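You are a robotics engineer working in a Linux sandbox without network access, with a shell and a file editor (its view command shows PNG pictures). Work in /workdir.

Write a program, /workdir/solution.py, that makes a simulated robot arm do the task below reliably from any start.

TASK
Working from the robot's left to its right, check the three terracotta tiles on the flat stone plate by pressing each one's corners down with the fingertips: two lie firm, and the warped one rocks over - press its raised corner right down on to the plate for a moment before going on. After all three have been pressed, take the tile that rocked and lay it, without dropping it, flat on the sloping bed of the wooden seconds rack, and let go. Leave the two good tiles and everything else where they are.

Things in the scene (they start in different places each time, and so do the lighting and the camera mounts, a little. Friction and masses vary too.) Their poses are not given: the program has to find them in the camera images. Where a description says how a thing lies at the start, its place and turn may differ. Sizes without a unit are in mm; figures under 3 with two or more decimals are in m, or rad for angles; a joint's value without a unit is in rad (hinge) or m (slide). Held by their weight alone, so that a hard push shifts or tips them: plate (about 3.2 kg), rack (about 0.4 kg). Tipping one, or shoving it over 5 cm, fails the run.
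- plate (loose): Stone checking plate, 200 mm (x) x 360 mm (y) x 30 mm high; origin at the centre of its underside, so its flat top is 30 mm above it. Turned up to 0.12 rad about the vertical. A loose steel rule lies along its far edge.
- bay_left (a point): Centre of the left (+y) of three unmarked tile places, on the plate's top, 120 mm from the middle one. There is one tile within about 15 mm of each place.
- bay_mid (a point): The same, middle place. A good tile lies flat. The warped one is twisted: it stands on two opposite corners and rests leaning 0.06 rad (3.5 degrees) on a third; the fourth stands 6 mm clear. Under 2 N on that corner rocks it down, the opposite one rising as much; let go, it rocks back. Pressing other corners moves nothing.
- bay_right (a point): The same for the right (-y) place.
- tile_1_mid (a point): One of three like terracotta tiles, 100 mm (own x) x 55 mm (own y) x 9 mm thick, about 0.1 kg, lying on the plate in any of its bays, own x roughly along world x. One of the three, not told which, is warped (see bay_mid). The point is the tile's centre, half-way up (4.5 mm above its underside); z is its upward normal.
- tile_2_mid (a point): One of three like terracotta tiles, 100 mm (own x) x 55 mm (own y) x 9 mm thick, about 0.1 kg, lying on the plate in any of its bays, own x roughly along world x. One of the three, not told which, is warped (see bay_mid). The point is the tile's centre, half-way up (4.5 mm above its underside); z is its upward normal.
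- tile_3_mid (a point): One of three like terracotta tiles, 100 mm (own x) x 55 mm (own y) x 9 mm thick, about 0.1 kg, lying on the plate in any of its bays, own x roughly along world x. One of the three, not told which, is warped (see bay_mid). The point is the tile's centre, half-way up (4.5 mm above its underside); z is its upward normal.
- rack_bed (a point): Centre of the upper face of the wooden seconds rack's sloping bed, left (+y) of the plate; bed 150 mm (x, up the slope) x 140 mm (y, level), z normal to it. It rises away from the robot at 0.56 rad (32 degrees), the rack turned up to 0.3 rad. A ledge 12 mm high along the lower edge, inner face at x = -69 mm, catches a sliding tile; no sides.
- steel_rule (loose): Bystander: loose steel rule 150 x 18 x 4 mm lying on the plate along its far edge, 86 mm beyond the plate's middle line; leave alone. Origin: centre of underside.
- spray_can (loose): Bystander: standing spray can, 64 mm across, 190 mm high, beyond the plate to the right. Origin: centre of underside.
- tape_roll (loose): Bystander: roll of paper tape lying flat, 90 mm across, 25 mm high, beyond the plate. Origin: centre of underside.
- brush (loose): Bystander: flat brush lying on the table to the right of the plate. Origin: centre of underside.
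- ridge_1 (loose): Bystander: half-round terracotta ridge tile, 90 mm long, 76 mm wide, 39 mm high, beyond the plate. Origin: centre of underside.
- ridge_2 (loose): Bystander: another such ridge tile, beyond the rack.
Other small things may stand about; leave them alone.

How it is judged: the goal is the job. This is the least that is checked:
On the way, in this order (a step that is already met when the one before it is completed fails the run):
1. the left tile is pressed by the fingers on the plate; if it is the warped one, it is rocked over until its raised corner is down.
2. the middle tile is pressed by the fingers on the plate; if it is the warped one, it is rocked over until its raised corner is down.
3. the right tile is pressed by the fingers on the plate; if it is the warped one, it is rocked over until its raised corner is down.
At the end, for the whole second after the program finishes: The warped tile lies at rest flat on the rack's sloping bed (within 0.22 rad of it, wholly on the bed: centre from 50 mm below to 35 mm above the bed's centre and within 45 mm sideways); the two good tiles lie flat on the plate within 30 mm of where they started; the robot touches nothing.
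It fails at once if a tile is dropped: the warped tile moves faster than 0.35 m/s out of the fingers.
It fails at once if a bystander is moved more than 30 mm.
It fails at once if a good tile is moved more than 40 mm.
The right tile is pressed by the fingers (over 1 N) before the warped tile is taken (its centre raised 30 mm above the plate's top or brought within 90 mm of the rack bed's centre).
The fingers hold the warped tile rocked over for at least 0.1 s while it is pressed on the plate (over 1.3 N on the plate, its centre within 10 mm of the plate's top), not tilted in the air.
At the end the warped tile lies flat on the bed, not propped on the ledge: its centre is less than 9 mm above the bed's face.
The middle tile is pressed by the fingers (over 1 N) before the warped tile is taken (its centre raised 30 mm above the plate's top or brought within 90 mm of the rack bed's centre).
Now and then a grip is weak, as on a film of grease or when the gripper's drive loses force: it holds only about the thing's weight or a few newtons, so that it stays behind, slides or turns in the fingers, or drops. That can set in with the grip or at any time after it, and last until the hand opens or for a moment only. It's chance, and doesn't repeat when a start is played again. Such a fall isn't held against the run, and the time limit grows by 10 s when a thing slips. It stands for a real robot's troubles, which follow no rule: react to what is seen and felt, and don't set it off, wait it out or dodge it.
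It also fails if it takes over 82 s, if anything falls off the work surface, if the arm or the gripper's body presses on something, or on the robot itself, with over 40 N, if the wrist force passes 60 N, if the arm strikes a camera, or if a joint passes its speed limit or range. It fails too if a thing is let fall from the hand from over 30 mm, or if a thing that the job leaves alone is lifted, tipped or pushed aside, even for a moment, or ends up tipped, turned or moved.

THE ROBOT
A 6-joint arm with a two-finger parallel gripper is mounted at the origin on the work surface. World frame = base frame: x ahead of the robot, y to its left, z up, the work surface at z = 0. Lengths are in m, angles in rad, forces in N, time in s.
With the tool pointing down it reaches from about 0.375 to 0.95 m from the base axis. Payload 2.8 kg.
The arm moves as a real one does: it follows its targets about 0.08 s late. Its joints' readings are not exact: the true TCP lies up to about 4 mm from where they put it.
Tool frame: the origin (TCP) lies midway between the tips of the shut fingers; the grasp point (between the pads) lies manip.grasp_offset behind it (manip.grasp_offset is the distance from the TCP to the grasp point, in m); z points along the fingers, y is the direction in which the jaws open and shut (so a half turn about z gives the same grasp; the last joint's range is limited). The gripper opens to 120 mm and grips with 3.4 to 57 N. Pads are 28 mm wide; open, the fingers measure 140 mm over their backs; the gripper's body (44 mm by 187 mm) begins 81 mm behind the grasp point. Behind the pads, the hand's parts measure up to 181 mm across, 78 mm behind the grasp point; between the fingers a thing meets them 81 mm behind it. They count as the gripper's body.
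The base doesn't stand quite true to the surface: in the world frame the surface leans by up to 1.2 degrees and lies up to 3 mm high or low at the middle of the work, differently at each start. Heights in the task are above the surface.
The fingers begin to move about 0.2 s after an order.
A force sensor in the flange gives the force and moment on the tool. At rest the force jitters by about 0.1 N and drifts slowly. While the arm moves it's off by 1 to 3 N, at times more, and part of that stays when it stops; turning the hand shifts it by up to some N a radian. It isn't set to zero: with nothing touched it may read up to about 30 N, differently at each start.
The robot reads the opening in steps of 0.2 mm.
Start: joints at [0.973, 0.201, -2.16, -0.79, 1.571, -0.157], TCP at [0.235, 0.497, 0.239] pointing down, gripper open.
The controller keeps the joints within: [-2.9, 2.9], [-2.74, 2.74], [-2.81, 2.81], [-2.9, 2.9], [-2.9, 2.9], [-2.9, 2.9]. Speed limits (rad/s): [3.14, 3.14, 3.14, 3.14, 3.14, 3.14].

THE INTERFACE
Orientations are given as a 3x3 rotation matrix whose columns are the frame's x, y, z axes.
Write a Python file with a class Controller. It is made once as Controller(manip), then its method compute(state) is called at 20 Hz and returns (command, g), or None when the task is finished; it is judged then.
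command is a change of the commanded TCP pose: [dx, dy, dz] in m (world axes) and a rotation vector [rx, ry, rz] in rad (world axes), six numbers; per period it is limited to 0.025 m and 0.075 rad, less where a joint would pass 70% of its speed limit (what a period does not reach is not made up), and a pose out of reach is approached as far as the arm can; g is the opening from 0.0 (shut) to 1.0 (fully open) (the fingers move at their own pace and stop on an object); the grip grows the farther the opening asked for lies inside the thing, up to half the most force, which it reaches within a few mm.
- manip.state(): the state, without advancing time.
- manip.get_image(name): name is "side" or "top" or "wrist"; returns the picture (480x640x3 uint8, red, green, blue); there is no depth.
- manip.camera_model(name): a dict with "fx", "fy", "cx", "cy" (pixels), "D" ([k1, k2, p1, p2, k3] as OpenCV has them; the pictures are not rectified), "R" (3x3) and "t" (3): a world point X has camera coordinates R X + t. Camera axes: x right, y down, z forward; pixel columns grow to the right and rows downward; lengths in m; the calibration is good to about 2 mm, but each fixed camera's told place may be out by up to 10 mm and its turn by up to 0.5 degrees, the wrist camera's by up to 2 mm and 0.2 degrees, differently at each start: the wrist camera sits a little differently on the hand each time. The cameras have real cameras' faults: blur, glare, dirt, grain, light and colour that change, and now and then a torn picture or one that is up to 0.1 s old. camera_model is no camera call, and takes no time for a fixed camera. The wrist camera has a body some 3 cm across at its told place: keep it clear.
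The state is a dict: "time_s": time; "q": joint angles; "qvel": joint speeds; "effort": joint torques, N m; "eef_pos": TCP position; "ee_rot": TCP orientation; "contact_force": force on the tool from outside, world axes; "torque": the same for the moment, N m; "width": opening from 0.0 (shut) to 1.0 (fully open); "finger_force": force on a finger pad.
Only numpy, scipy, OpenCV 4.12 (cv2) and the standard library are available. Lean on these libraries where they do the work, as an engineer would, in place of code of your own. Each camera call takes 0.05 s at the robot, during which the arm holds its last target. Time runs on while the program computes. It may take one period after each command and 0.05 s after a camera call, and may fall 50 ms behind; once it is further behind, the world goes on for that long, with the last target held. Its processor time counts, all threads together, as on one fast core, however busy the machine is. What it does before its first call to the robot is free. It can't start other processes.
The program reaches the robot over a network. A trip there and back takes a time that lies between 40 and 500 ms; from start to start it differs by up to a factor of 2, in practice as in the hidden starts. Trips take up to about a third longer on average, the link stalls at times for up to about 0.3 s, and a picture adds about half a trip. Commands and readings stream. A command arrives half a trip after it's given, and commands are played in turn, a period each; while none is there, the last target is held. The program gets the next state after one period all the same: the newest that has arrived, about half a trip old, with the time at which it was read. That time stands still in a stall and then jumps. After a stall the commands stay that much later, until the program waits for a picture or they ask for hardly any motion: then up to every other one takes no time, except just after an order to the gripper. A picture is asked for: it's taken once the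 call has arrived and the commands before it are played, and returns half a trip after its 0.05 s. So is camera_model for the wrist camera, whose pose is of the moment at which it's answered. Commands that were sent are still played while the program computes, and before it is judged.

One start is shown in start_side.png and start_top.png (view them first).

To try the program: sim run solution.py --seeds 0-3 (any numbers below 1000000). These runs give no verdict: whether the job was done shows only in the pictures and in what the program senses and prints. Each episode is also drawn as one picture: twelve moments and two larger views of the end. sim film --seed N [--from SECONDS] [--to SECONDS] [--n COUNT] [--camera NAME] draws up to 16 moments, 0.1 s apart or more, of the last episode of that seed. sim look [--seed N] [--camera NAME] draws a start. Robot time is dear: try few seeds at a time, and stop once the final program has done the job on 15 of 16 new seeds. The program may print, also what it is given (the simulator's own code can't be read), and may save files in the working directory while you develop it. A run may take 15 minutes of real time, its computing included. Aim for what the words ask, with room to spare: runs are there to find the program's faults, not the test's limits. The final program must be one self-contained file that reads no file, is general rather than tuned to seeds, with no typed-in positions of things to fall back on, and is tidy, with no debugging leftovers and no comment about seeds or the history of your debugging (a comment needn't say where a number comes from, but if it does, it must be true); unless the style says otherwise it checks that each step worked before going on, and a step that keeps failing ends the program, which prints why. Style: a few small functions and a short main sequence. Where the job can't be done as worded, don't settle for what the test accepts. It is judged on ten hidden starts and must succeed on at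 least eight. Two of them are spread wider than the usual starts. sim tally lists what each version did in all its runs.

View /workdir/start_side.png

View /workdir/start_top.png

```bash
cd /workdir; ls -la; sim --help; sim run --help; sim film --help; sim look --help; nproc
```

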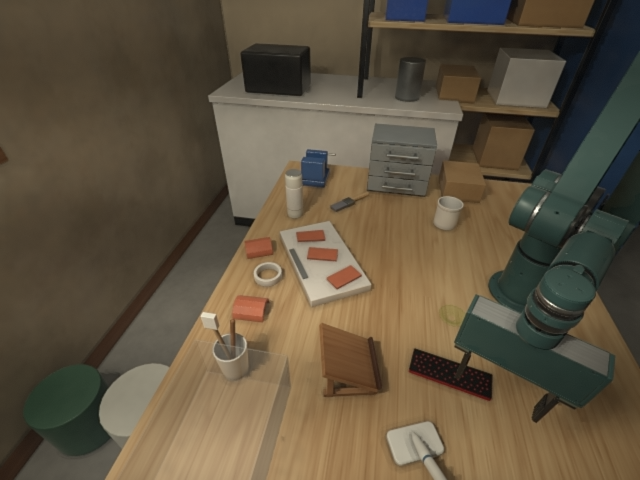

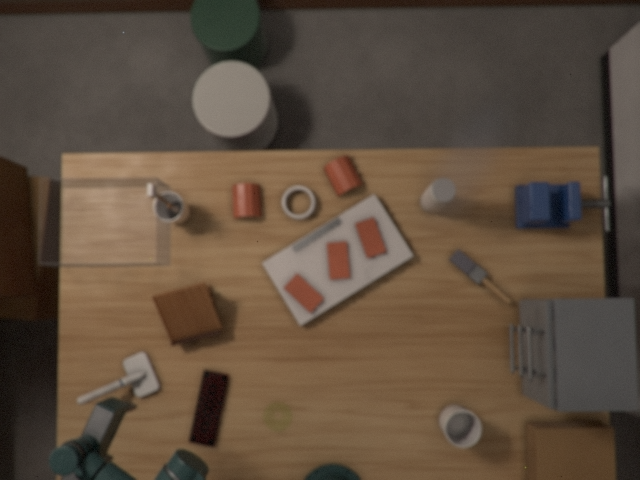

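```text
total 688
drwxr-xr-x  3 agent agent   4096 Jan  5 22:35 .
drwxr-xr-x 23 root  root    4096 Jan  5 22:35 ..
drwxr-xr-x  2 agent agent   4096 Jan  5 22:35 pics
-rw-r--r--  1 agent agent 318245 Jan  1  1970 start_side.png
-rw-r--r--  1 agent agent 369504 Jan  1  1970 start_top.png
usage: sim [-h] {run,look,film,tally} ...

positional arguments:
  {run,look,film,tally}

options:
  -h, --help            show this help message and exit
usage: sim run [-h] [--seeds SEEDS] [--film] program

positional arguments:
  program

options:
  -h, --help     show this help message and exit
  --seeds SEEDS
  --film
usage: sim film [-h] [--seed SEED] [--from START] [--to STOP] [--n N]
                [--camera CAMERA]

options:
  -h, --help       show this help message and exit
  --seed SEED
  --from START
  --to STOP
  --n N
  --camera CAMERA
usage: sim look [-h] [--seed SEED] [--camera CAMERA]

options:
  -h, --help       show this help message and exit
  --seed SEED
  --camera CAMERA
4
```

```bash
cd /workdir; for s in 0 1 2 3 4 5 6 7 8 9 10 11; do sim look --seed $s --camera top; done; sim look --seed 0 --camera wrist; sim look --seed 1; ls pics; python3 -c "import cv2,scipy;print(cv2.__version__,scipy.__version__)"; python3 -c "import matplotlib"; sim tally
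```

```text
picture: /workdir/pics/look_1.png
picture: /workdir/pics/look_2.png
picture: /workdir/pics/look_3.png
picture: /workdir/pics/look_4.png
picture: /workdir/pics/look_5.png
picture: /workdir/pics/look_6.png
picture: /workdir/pics/look_7.png
picture: /workdir/pics/look_8.png
picture: /workdir/pics/look_9.png
picture: /workdir/pics/look_10.png
picture: /workdir/pics/look_11.png
picture: /workdir/pics/look_12.png
picture: /workdir/pics/look_13.png
picture: /workdir/pics/look_14.png
look_1.png
look_10.png
look_11.png
look_12.png
look_13.png
look_14.png
look_2.png
look_3.png
look_4.png
look_5.png
look_6.png
look_7.png
look_8.png
look_9.png
4.12.0 1.16.1
no runs yet
Traceback (most recent call last):
  File "<string>", line 1, in <module>
    import matplotlib
ModuleNotFoundError: No module named 'matplotlib'
```

```bash
cd /workdir; mkdir -p dev; cat > dev/mont.py <<E
import cv2,sys,numpy as np
out,cols=sys.argv[1],int(sys.argv[2])
ims=[cv2.imread(f) for f in sys.argv[3:]]
ims=[cv2.resize(i,(ims[0].shape[1],ims[0].shape[0])) for i in ims]
while len(ims)%cols: ims.append(ims[0]*0)
cv2.imwrite(out,np.vstack([np.hstack(ims[i:i+cols]) for i in range(0,len(ims),cols)]))
E
python3 -c "
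import cv2
for i in (1,13,14): print(cv2.imread(f'pics/look_{i}.png').shape)"
python3 dev/mont.py dev/a.png 3 pics/look_{1..6}.png;python3 dev/mont.py dev/b.png 3 pics/look_{7..12}.png
```

View /workdir/dev/a.png

View /workdir/dev/b.png

View /workdir/pics/look_13.png

```text
(480, 640, 3)
(480, 640, 3)
(480, 640, 3)
```

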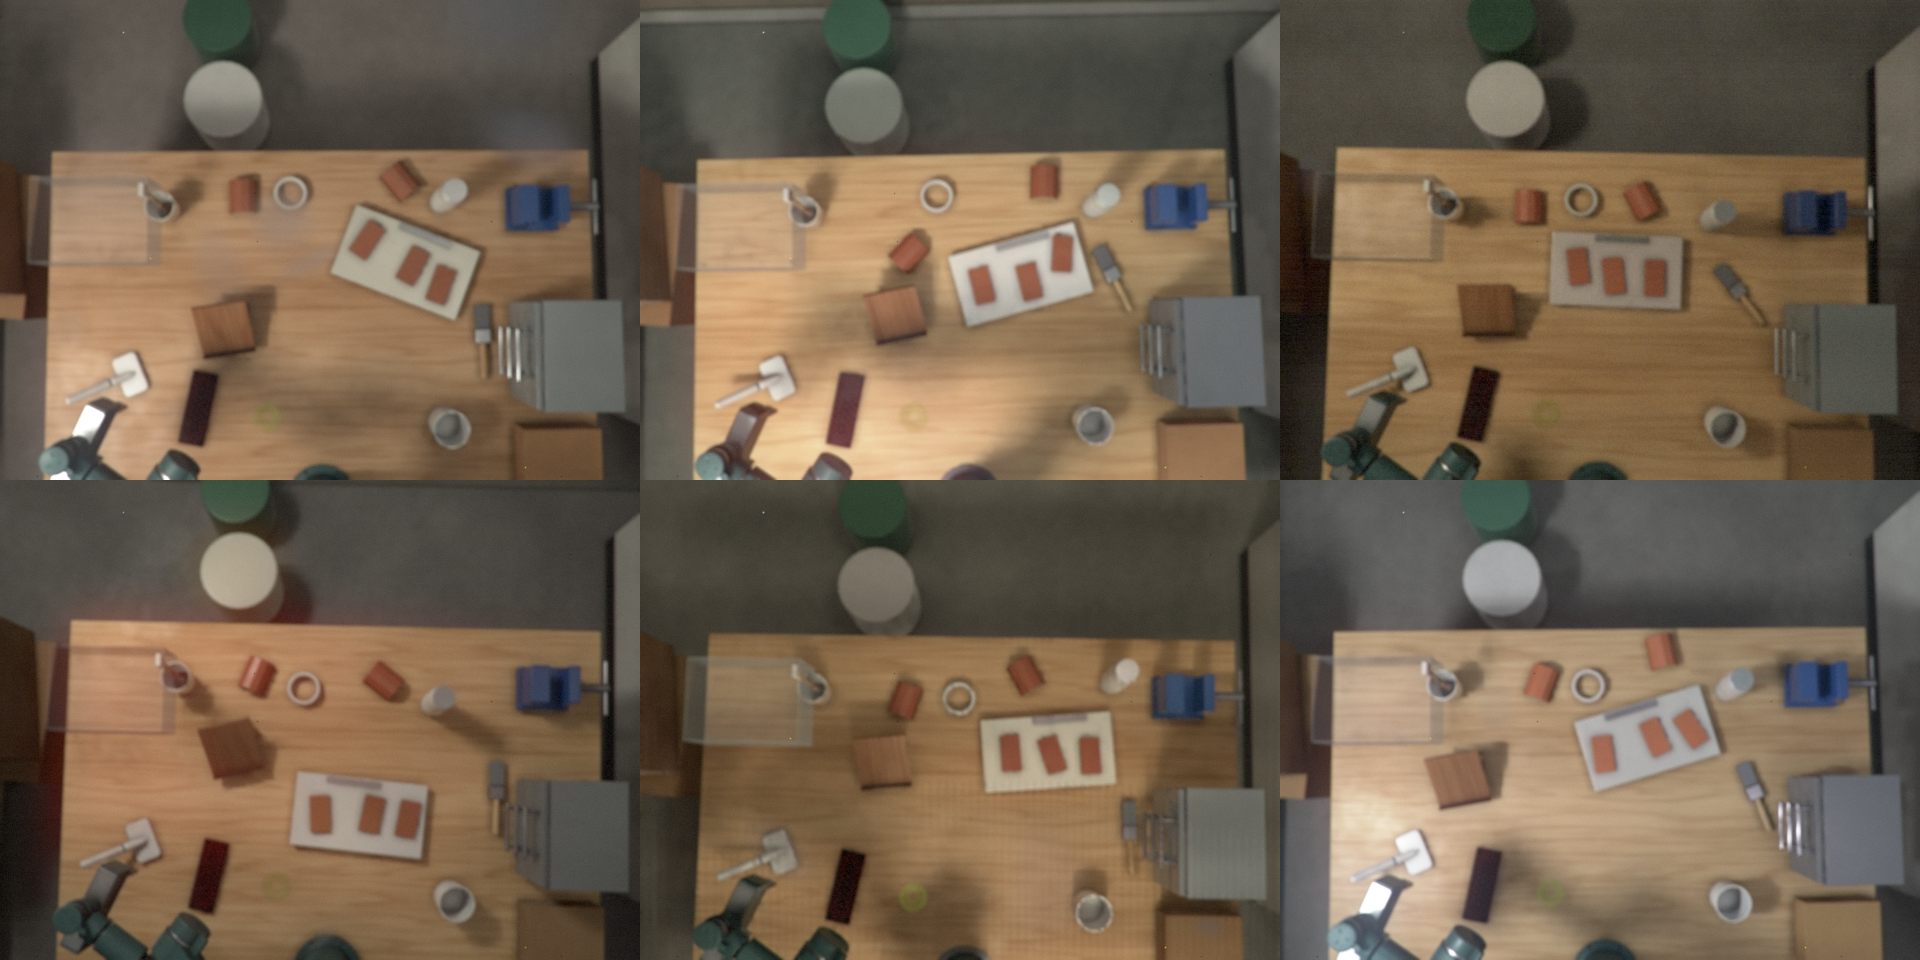

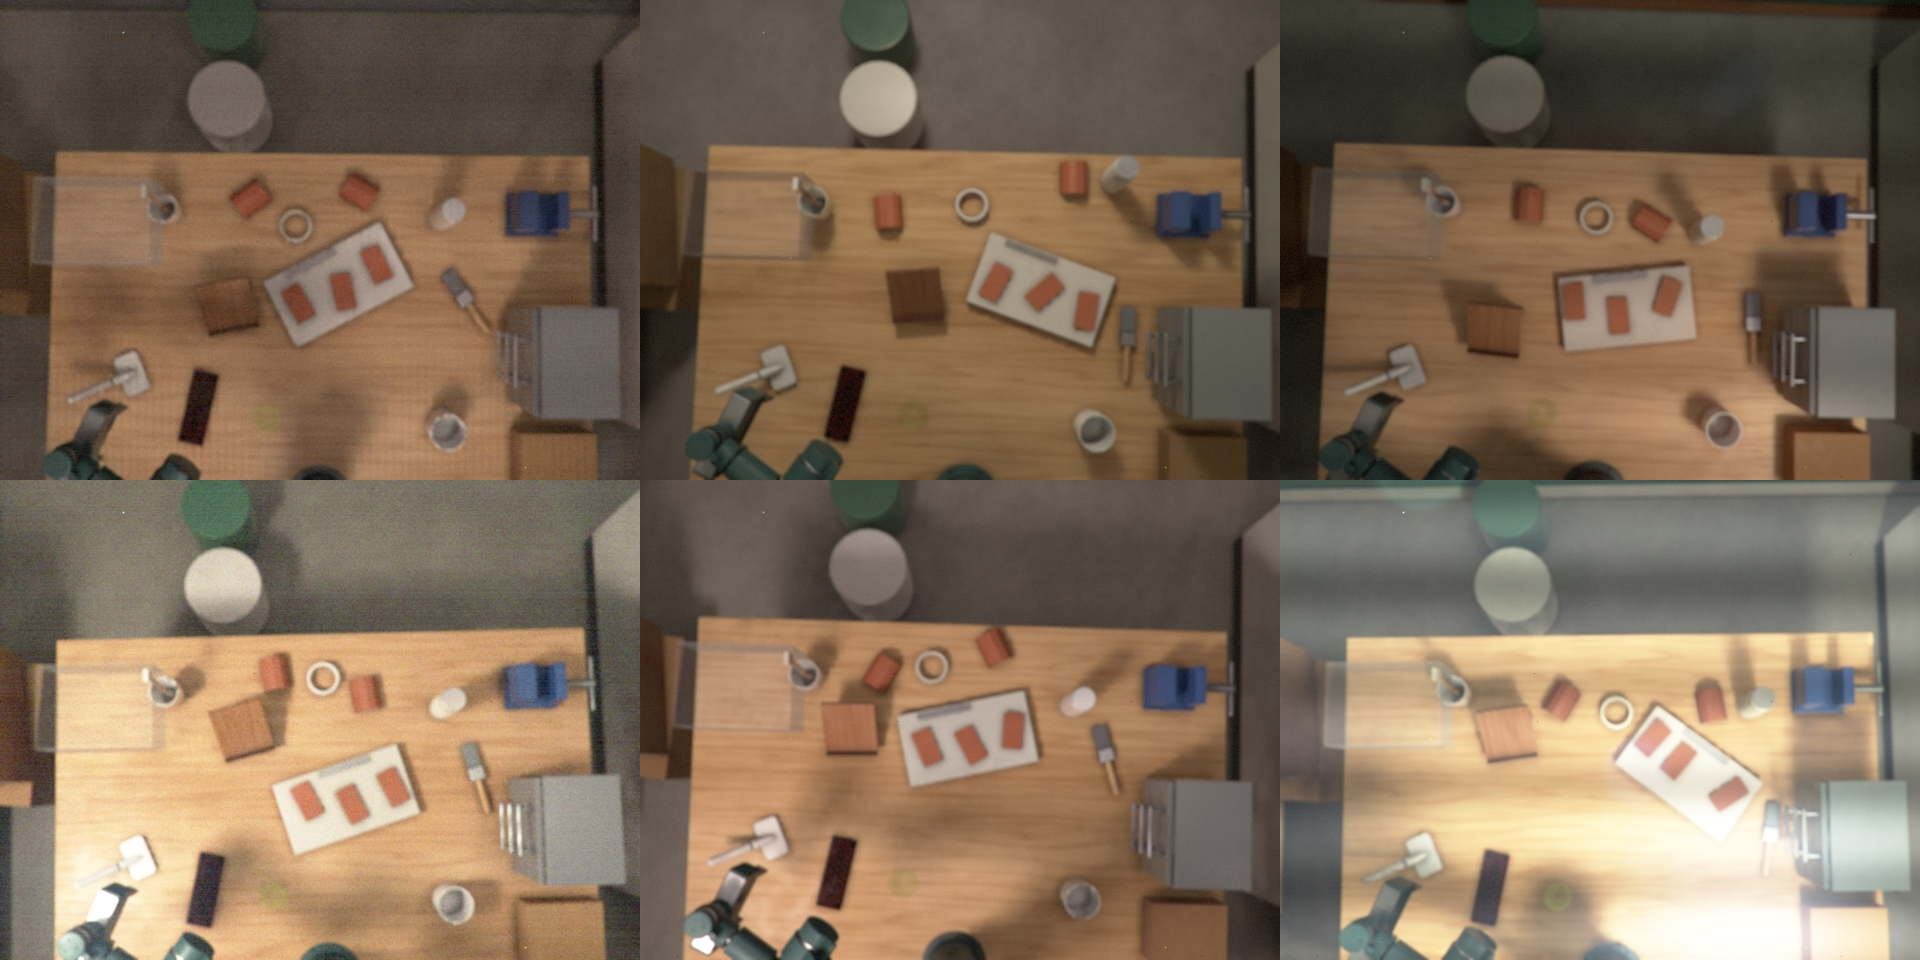

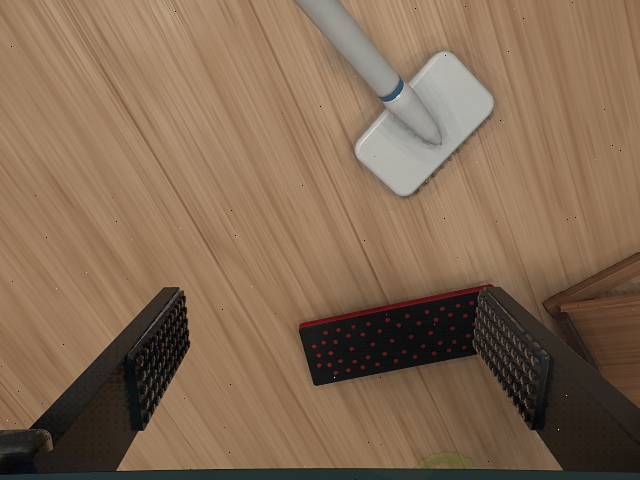

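```bash
cd /workdir; cat > dev/p0.py <<E
import numpy as np, pickle
np.set_printoptions(precision=4,suppress=True)
class Controller:
    def __init__(s,m):
        s.m=m; print(m.grasp_offset,[a for a in dir(m) if a[0]!='_'])
    def compute(s,st):
        print(st)
        d={}
        for n in ('top','side','wrist'):
            c=s.m.camera_model(n); R=np.array(c['R']);t=np.array(c['t'])
            print(n,c,'pos',-R.T@t, s.m.state()['time_s']); d[n]=c
        E=np.array(st['ee_rot']); print(E.T@(-R.T@t-st['eef_pos']),E.T@R.T)
        s.m.get_image('wrist'); print(s.m.state()['time_s'])
        pickle.dump(d,open('cams.pkl','wb'))
        return None
E
sim run dev/p0.py --seeds 0; ls . dev
```

```text
seed 0: ran (1.63 s)
  peaks (forces smoothed over 0.04 s; joint_speed as a share of its limit): {'wrist_N': 0.26, 'joint_speed': 0.0}
  printed:
    0.0115 ['IKError', 'camera_model', 'get_image', 'grasp_offset', 'state']
    {'time_s': 0.0, 'q': array([ 0.9726,  0.201 , -2.1669, -0.7857,  1.5708, -0.1574]), 'qvel': array([ 0.0002, -0.    , -0.0011, -0.0001, -0.001 ,  0.    ]), 'effort': array([ -0.1329, -41.3659,  15.0871,  -3.8298,  -0.0067,   0.0161]), 'eef_pos': array([0.2322, 0.4938, 0.2345]), 'ee_rot': array([[ 0.4266,  0.9044, -0.0064],
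           [ 0.9044, -0.4267, -0.0094],
           [-0.0112, -0.0018, -0.9999]]), 'contact_force': array([  4.7528,   8.9243, -14.9347]), 'torque': array([ 0.2165, -0.2767, -0.0954]), 'finger_force': 0.0, 'width': 1.0005829447035308}
    top {'fx': 608.4, 'fy': 608.4, 'cx': 325.6333333333334, 'cy': 259.5, 'D': array([-0.0055,  0.    ,  0.    ,  0.    ,  0.    ]), 'R': array([[-0.0102, -0.9999, -0.0103],
           [-0.9979,  0.0108, -0.0631],
           [ 0.0632,  0.0097, -0.998 ]]), 't': array([-0.0049,  0.6485,  1.6404])} pos [ 0.5435 -0.0278  1.6779] 0.0
    side {'fx': 348.24, 'fy': 348.24, 'cx': 324.18, 'cy': 243.70000000000002, 'D': array([0., 0., 0., 0., 0.]), 'R': array([[-0.9827, -0.1843,  0.0169],
           [-0.1326,  0.6377, -0.7588],
           [ 0.1291, -0.7479, -0.6511]]), 't': array([0.6296, 0.1451, 1.098 ])} pos [0.4962 0.8447 0.8144] 0.0
    wrist {'fx': 422.1333333333333, 'fy': 422.1333333333333, 'cx': 316.56666666666666, 'cy': 239.63333333333333, 'D': array([0.043, 0.   , 0.   , 0.   , 0.   ]), 'R': array([[ 0.9046, -0.4264, -0.002 ],
           [-0.406 , -0.8627,  0.3014],
           [-0.1302, -0.2718, -0.9535]]), 't': array([0.0055, 0.4806, 0.5674])} pos [0.2641 0.5712 0.3962] 0.0583
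    [ 0.0818 -0.0045 -0.1626] [[ 0.0003 -0.9568 -0.2907]
     [ 1.      0.0004 -0.0001]
     [ 0.0002 -0.2907  0.9568]]
    0.2667
1 run
.:
cams.pkl
dev
pics
start_side.png
start_top.png

dev:
a.png
b.png
mont.py
p0.py
```

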